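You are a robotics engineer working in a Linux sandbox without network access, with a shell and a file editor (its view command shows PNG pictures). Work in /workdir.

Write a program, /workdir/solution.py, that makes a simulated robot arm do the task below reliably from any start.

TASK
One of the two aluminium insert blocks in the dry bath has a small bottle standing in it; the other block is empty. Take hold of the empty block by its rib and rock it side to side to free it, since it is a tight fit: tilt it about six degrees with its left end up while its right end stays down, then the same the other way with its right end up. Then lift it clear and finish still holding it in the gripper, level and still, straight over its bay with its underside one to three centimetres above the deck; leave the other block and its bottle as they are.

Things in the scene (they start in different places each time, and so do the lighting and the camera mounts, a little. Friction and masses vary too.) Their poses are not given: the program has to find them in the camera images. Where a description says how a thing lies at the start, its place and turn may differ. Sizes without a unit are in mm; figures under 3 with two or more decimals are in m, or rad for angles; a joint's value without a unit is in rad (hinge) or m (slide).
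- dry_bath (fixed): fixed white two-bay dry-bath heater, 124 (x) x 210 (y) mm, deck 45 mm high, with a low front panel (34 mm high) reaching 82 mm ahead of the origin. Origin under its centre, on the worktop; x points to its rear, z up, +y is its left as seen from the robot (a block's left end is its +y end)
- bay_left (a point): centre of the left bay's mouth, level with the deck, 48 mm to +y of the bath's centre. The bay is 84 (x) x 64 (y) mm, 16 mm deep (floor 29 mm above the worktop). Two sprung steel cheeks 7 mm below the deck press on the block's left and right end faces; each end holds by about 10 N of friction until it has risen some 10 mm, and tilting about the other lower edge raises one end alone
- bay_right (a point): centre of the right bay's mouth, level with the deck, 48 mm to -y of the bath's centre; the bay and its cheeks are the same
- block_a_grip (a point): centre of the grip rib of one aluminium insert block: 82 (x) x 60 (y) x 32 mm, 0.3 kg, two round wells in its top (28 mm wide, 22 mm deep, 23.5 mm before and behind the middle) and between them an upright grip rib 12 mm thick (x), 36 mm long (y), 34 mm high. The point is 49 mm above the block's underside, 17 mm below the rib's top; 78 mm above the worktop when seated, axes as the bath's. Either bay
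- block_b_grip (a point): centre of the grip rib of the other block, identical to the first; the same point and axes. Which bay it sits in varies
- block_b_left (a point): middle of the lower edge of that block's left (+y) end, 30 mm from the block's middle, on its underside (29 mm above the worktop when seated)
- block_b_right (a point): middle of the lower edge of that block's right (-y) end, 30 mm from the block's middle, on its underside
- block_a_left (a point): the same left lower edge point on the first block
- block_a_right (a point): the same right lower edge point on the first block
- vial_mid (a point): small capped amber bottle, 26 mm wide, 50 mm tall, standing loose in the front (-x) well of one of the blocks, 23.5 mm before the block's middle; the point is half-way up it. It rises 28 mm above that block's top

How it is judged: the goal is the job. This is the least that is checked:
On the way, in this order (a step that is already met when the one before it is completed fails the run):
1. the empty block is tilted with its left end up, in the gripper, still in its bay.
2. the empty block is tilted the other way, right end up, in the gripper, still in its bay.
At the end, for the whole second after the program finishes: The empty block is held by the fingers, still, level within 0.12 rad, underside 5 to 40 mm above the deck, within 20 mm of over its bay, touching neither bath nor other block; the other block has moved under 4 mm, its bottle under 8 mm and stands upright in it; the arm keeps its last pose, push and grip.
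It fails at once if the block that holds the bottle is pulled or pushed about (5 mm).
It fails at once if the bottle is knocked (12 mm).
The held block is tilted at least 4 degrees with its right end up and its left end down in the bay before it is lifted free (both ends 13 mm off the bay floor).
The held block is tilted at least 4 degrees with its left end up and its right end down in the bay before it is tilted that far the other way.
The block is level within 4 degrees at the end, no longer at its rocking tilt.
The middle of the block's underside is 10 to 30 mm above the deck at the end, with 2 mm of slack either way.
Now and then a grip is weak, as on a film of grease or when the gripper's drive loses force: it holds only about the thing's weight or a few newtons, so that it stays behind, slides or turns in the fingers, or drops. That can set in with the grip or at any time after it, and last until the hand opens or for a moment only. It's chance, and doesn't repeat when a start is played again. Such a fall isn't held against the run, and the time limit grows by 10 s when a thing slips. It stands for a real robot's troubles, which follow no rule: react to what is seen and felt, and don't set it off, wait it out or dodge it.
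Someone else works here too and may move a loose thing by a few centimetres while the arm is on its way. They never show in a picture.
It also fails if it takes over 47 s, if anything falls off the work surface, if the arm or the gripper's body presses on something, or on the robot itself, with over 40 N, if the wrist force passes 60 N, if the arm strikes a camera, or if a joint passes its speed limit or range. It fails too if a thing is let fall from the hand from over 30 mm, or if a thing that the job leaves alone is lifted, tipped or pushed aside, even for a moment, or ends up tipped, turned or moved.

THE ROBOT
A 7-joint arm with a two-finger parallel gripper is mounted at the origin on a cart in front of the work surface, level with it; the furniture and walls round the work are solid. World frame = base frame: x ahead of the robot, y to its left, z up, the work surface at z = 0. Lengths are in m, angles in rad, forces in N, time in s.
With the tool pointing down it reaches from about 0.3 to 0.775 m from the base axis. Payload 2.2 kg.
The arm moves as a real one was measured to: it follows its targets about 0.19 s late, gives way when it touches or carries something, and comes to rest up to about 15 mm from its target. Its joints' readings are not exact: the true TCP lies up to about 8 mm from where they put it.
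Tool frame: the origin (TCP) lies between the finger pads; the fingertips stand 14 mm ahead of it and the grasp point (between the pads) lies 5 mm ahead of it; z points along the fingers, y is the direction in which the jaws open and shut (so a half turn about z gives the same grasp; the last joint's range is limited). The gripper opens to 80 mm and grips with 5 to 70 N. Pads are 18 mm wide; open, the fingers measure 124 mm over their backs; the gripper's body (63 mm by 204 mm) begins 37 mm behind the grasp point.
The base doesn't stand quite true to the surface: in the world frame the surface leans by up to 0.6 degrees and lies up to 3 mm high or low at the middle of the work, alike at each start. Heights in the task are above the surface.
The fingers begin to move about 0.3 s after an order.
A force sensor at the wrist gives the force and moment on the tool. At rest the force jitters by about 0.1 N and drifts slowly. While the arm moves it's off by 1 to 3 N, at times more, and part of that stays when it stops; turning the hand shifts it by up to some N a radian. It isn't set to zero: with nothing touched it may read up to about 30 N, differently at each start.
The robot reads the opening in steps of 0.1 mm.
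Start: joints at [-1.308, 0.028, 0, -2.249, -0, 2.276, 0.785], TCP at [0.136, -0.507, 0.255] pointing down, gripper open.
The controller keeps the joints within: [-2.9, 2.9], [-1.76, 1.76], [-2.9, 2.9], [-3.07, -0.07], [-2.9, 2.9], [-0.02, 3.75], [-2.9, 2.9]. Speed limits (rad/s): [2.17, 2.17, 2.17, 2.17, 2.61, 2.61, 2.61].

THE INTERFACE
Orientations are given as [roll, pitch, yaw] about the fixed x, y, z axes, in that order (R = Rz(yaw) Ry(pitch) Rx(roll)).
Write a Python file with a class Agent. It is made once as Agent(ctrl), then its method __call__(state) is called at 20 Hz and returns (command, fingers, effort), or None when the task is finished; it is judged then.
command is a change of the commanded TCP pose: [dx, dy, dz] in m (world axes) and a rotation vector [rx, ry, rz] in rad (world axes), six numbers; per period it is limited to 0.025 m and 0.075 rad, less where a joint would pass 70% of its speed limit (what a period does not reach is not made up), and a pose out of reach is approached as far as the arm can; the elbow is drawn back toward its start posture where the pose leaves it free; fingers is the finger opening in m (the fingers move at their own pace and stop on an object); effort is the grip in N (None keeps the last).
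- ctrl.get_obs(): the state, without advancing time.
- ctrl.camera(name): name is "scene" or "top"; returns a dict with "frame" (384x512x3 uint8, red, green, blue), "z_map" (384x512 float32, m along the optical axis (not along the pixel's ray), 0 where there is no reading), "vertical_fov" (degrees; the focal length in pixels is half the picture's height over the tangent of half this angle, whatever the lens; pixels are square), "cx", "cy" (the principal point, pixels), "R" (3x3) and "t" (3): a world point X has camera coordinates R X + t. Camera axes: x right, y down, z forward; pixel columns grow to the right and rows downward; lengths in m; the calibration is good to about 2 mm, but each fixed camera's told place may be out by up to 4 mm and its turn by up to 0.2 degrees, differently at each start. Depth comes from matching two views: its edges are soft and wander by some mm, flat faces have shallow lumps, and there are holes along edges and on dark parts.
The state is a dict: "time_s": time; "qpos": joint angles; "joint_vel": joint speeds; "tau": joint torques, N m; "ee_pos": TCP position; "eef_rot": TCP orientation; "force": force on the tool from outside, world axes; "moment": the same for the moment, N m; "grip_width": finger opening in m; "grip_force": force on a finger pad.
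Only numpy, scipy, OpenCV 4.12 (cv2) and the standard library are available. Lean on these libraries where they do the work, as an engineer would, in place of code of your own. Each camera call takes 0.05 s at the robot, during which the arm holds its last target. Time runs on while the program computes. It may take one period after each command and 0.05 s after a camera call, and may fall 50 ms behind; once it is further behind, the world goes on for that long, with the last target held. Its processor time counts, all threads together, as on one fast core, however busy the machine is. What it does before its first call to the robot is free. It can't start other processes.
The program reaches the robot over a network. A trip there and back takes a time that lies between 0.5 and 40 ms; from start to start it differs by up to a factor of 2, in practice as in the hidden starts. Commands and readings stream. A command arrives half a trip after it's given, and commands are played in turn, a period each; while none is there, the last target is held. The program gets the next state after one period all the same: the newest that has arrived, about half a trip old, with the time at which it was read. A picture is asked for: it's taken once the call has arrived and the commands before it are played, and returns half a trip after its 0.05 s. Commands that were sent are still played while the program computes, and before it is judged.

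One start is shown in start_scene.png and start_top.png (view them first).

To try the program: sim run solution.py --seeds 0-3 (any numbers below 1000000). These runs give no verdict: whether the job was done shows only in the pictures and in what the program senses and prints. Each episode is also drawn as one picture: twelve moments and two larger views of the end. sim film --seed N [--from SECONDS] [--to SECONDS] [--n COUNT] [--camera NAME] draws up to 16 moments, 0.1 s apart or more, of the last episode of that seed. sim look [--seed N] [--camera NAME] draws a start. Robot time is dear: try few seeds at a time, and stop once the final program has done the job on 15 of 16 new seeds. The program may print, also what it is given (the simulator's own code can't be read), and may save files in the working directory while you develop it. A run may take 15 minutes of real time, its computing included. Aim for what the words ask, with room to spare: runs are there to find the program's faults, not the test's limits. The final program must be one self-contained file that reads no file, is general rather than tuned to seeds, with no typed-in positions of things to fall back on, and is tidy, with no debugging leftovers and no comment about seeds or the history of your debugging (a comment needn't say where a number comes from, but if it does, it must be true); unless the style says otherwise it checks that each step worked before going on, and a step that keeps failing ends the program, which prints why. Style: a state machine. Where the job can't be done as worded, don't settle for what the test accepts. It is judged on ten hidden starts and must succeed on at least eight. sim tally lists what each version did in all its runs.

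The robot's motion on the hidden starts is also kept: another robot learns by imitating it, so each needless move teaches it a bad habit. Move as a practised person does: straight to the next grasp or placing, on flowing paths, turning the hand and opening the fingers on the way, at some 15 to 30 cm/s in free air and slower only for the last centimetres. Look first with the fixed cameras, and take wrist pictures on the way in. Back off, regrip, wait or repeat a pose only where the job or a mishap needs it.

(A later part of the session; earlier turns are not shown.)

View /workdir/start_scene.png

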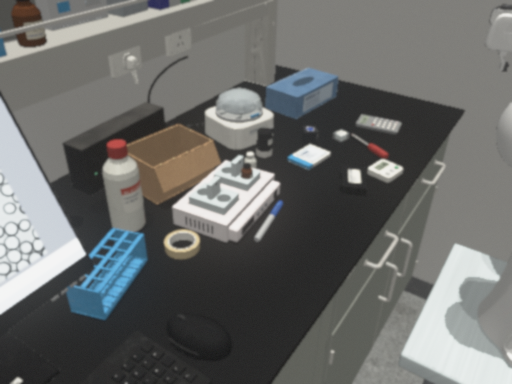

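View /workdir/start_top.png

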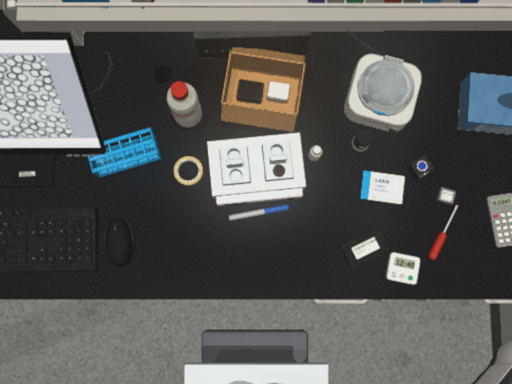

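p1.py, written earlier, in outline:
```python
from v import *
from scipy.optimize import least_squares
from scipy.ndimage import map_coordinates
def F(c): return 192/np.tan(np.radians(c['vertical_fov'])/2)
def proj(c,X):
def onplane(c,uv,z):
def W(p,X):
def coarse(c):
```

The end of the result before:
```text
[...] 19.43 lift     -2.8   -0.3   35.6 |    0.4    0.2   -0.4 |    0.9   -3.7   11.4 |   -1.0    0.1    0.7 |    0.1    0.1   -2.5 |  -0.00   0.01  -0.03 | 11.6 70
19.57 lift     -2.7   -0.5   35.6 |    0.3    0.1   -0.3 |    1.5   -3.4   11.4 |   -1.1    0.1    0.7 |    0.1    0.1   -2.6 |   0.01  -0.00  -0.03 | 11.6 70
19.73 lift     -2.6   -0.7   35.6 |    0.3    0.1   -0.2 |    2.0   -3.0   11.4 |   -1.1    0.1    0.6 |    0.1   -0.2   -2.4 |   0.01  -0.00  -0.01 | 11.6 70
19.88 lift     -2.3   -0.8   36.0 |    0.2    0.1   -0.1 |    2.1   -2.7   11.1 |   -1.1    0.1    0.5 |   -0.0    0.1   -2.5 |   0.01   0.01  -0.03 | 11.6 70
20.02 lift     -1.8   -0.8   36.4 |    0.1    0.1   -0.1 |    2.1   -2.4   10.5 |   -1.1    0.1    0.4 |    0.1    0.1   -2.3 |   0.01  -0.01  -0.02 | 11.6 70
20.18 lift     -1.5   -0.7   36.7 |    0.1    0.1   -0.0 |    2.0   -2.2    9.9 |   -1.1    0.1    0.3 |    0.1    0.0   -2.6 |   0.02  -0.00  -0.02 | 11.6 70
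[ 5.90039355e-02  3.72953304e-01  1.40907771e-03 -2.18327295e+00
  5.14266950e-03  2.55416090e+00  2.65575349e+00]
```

View /workdir/pics/film_9_2.png

```bash
cd /workdir; cat > sp.py <<'E'
import sys
from p1 import *
d=pickle.load(open(sys.argv[1],'rb')); T=[]
for tag,n,c,st in d['pics']:
    o=(proj(c,W(d['b'],np.array([[0,d['y'],.075]])))[0]-[50,55]).astype(int)
    im=cv2.resize(c['frame'][o[1]:o[1]+100,o[0]:o[0]+100,::-1],None,fx=5,fy=5,interpolation=cv2.INTER_CUBIC)
    q=((proj(c,st['ee_pos'])-o+.5)*5).astype(int); cv2.circle(im,q,3,(0,0,255),-1)
    cv2.putText(im,tag,(5,20),0,.7,(0,255,0),2); T.append(im)
while len(T)%4: T.append(T[0]*0)
cv2.imwrite('a.png',np.vstack([np.hstack(T[i:i+4]) for i in range(0,len(T),4)]))
E
python sp.py log/ex_547_-13.pkl
```

View /workdir/a.png

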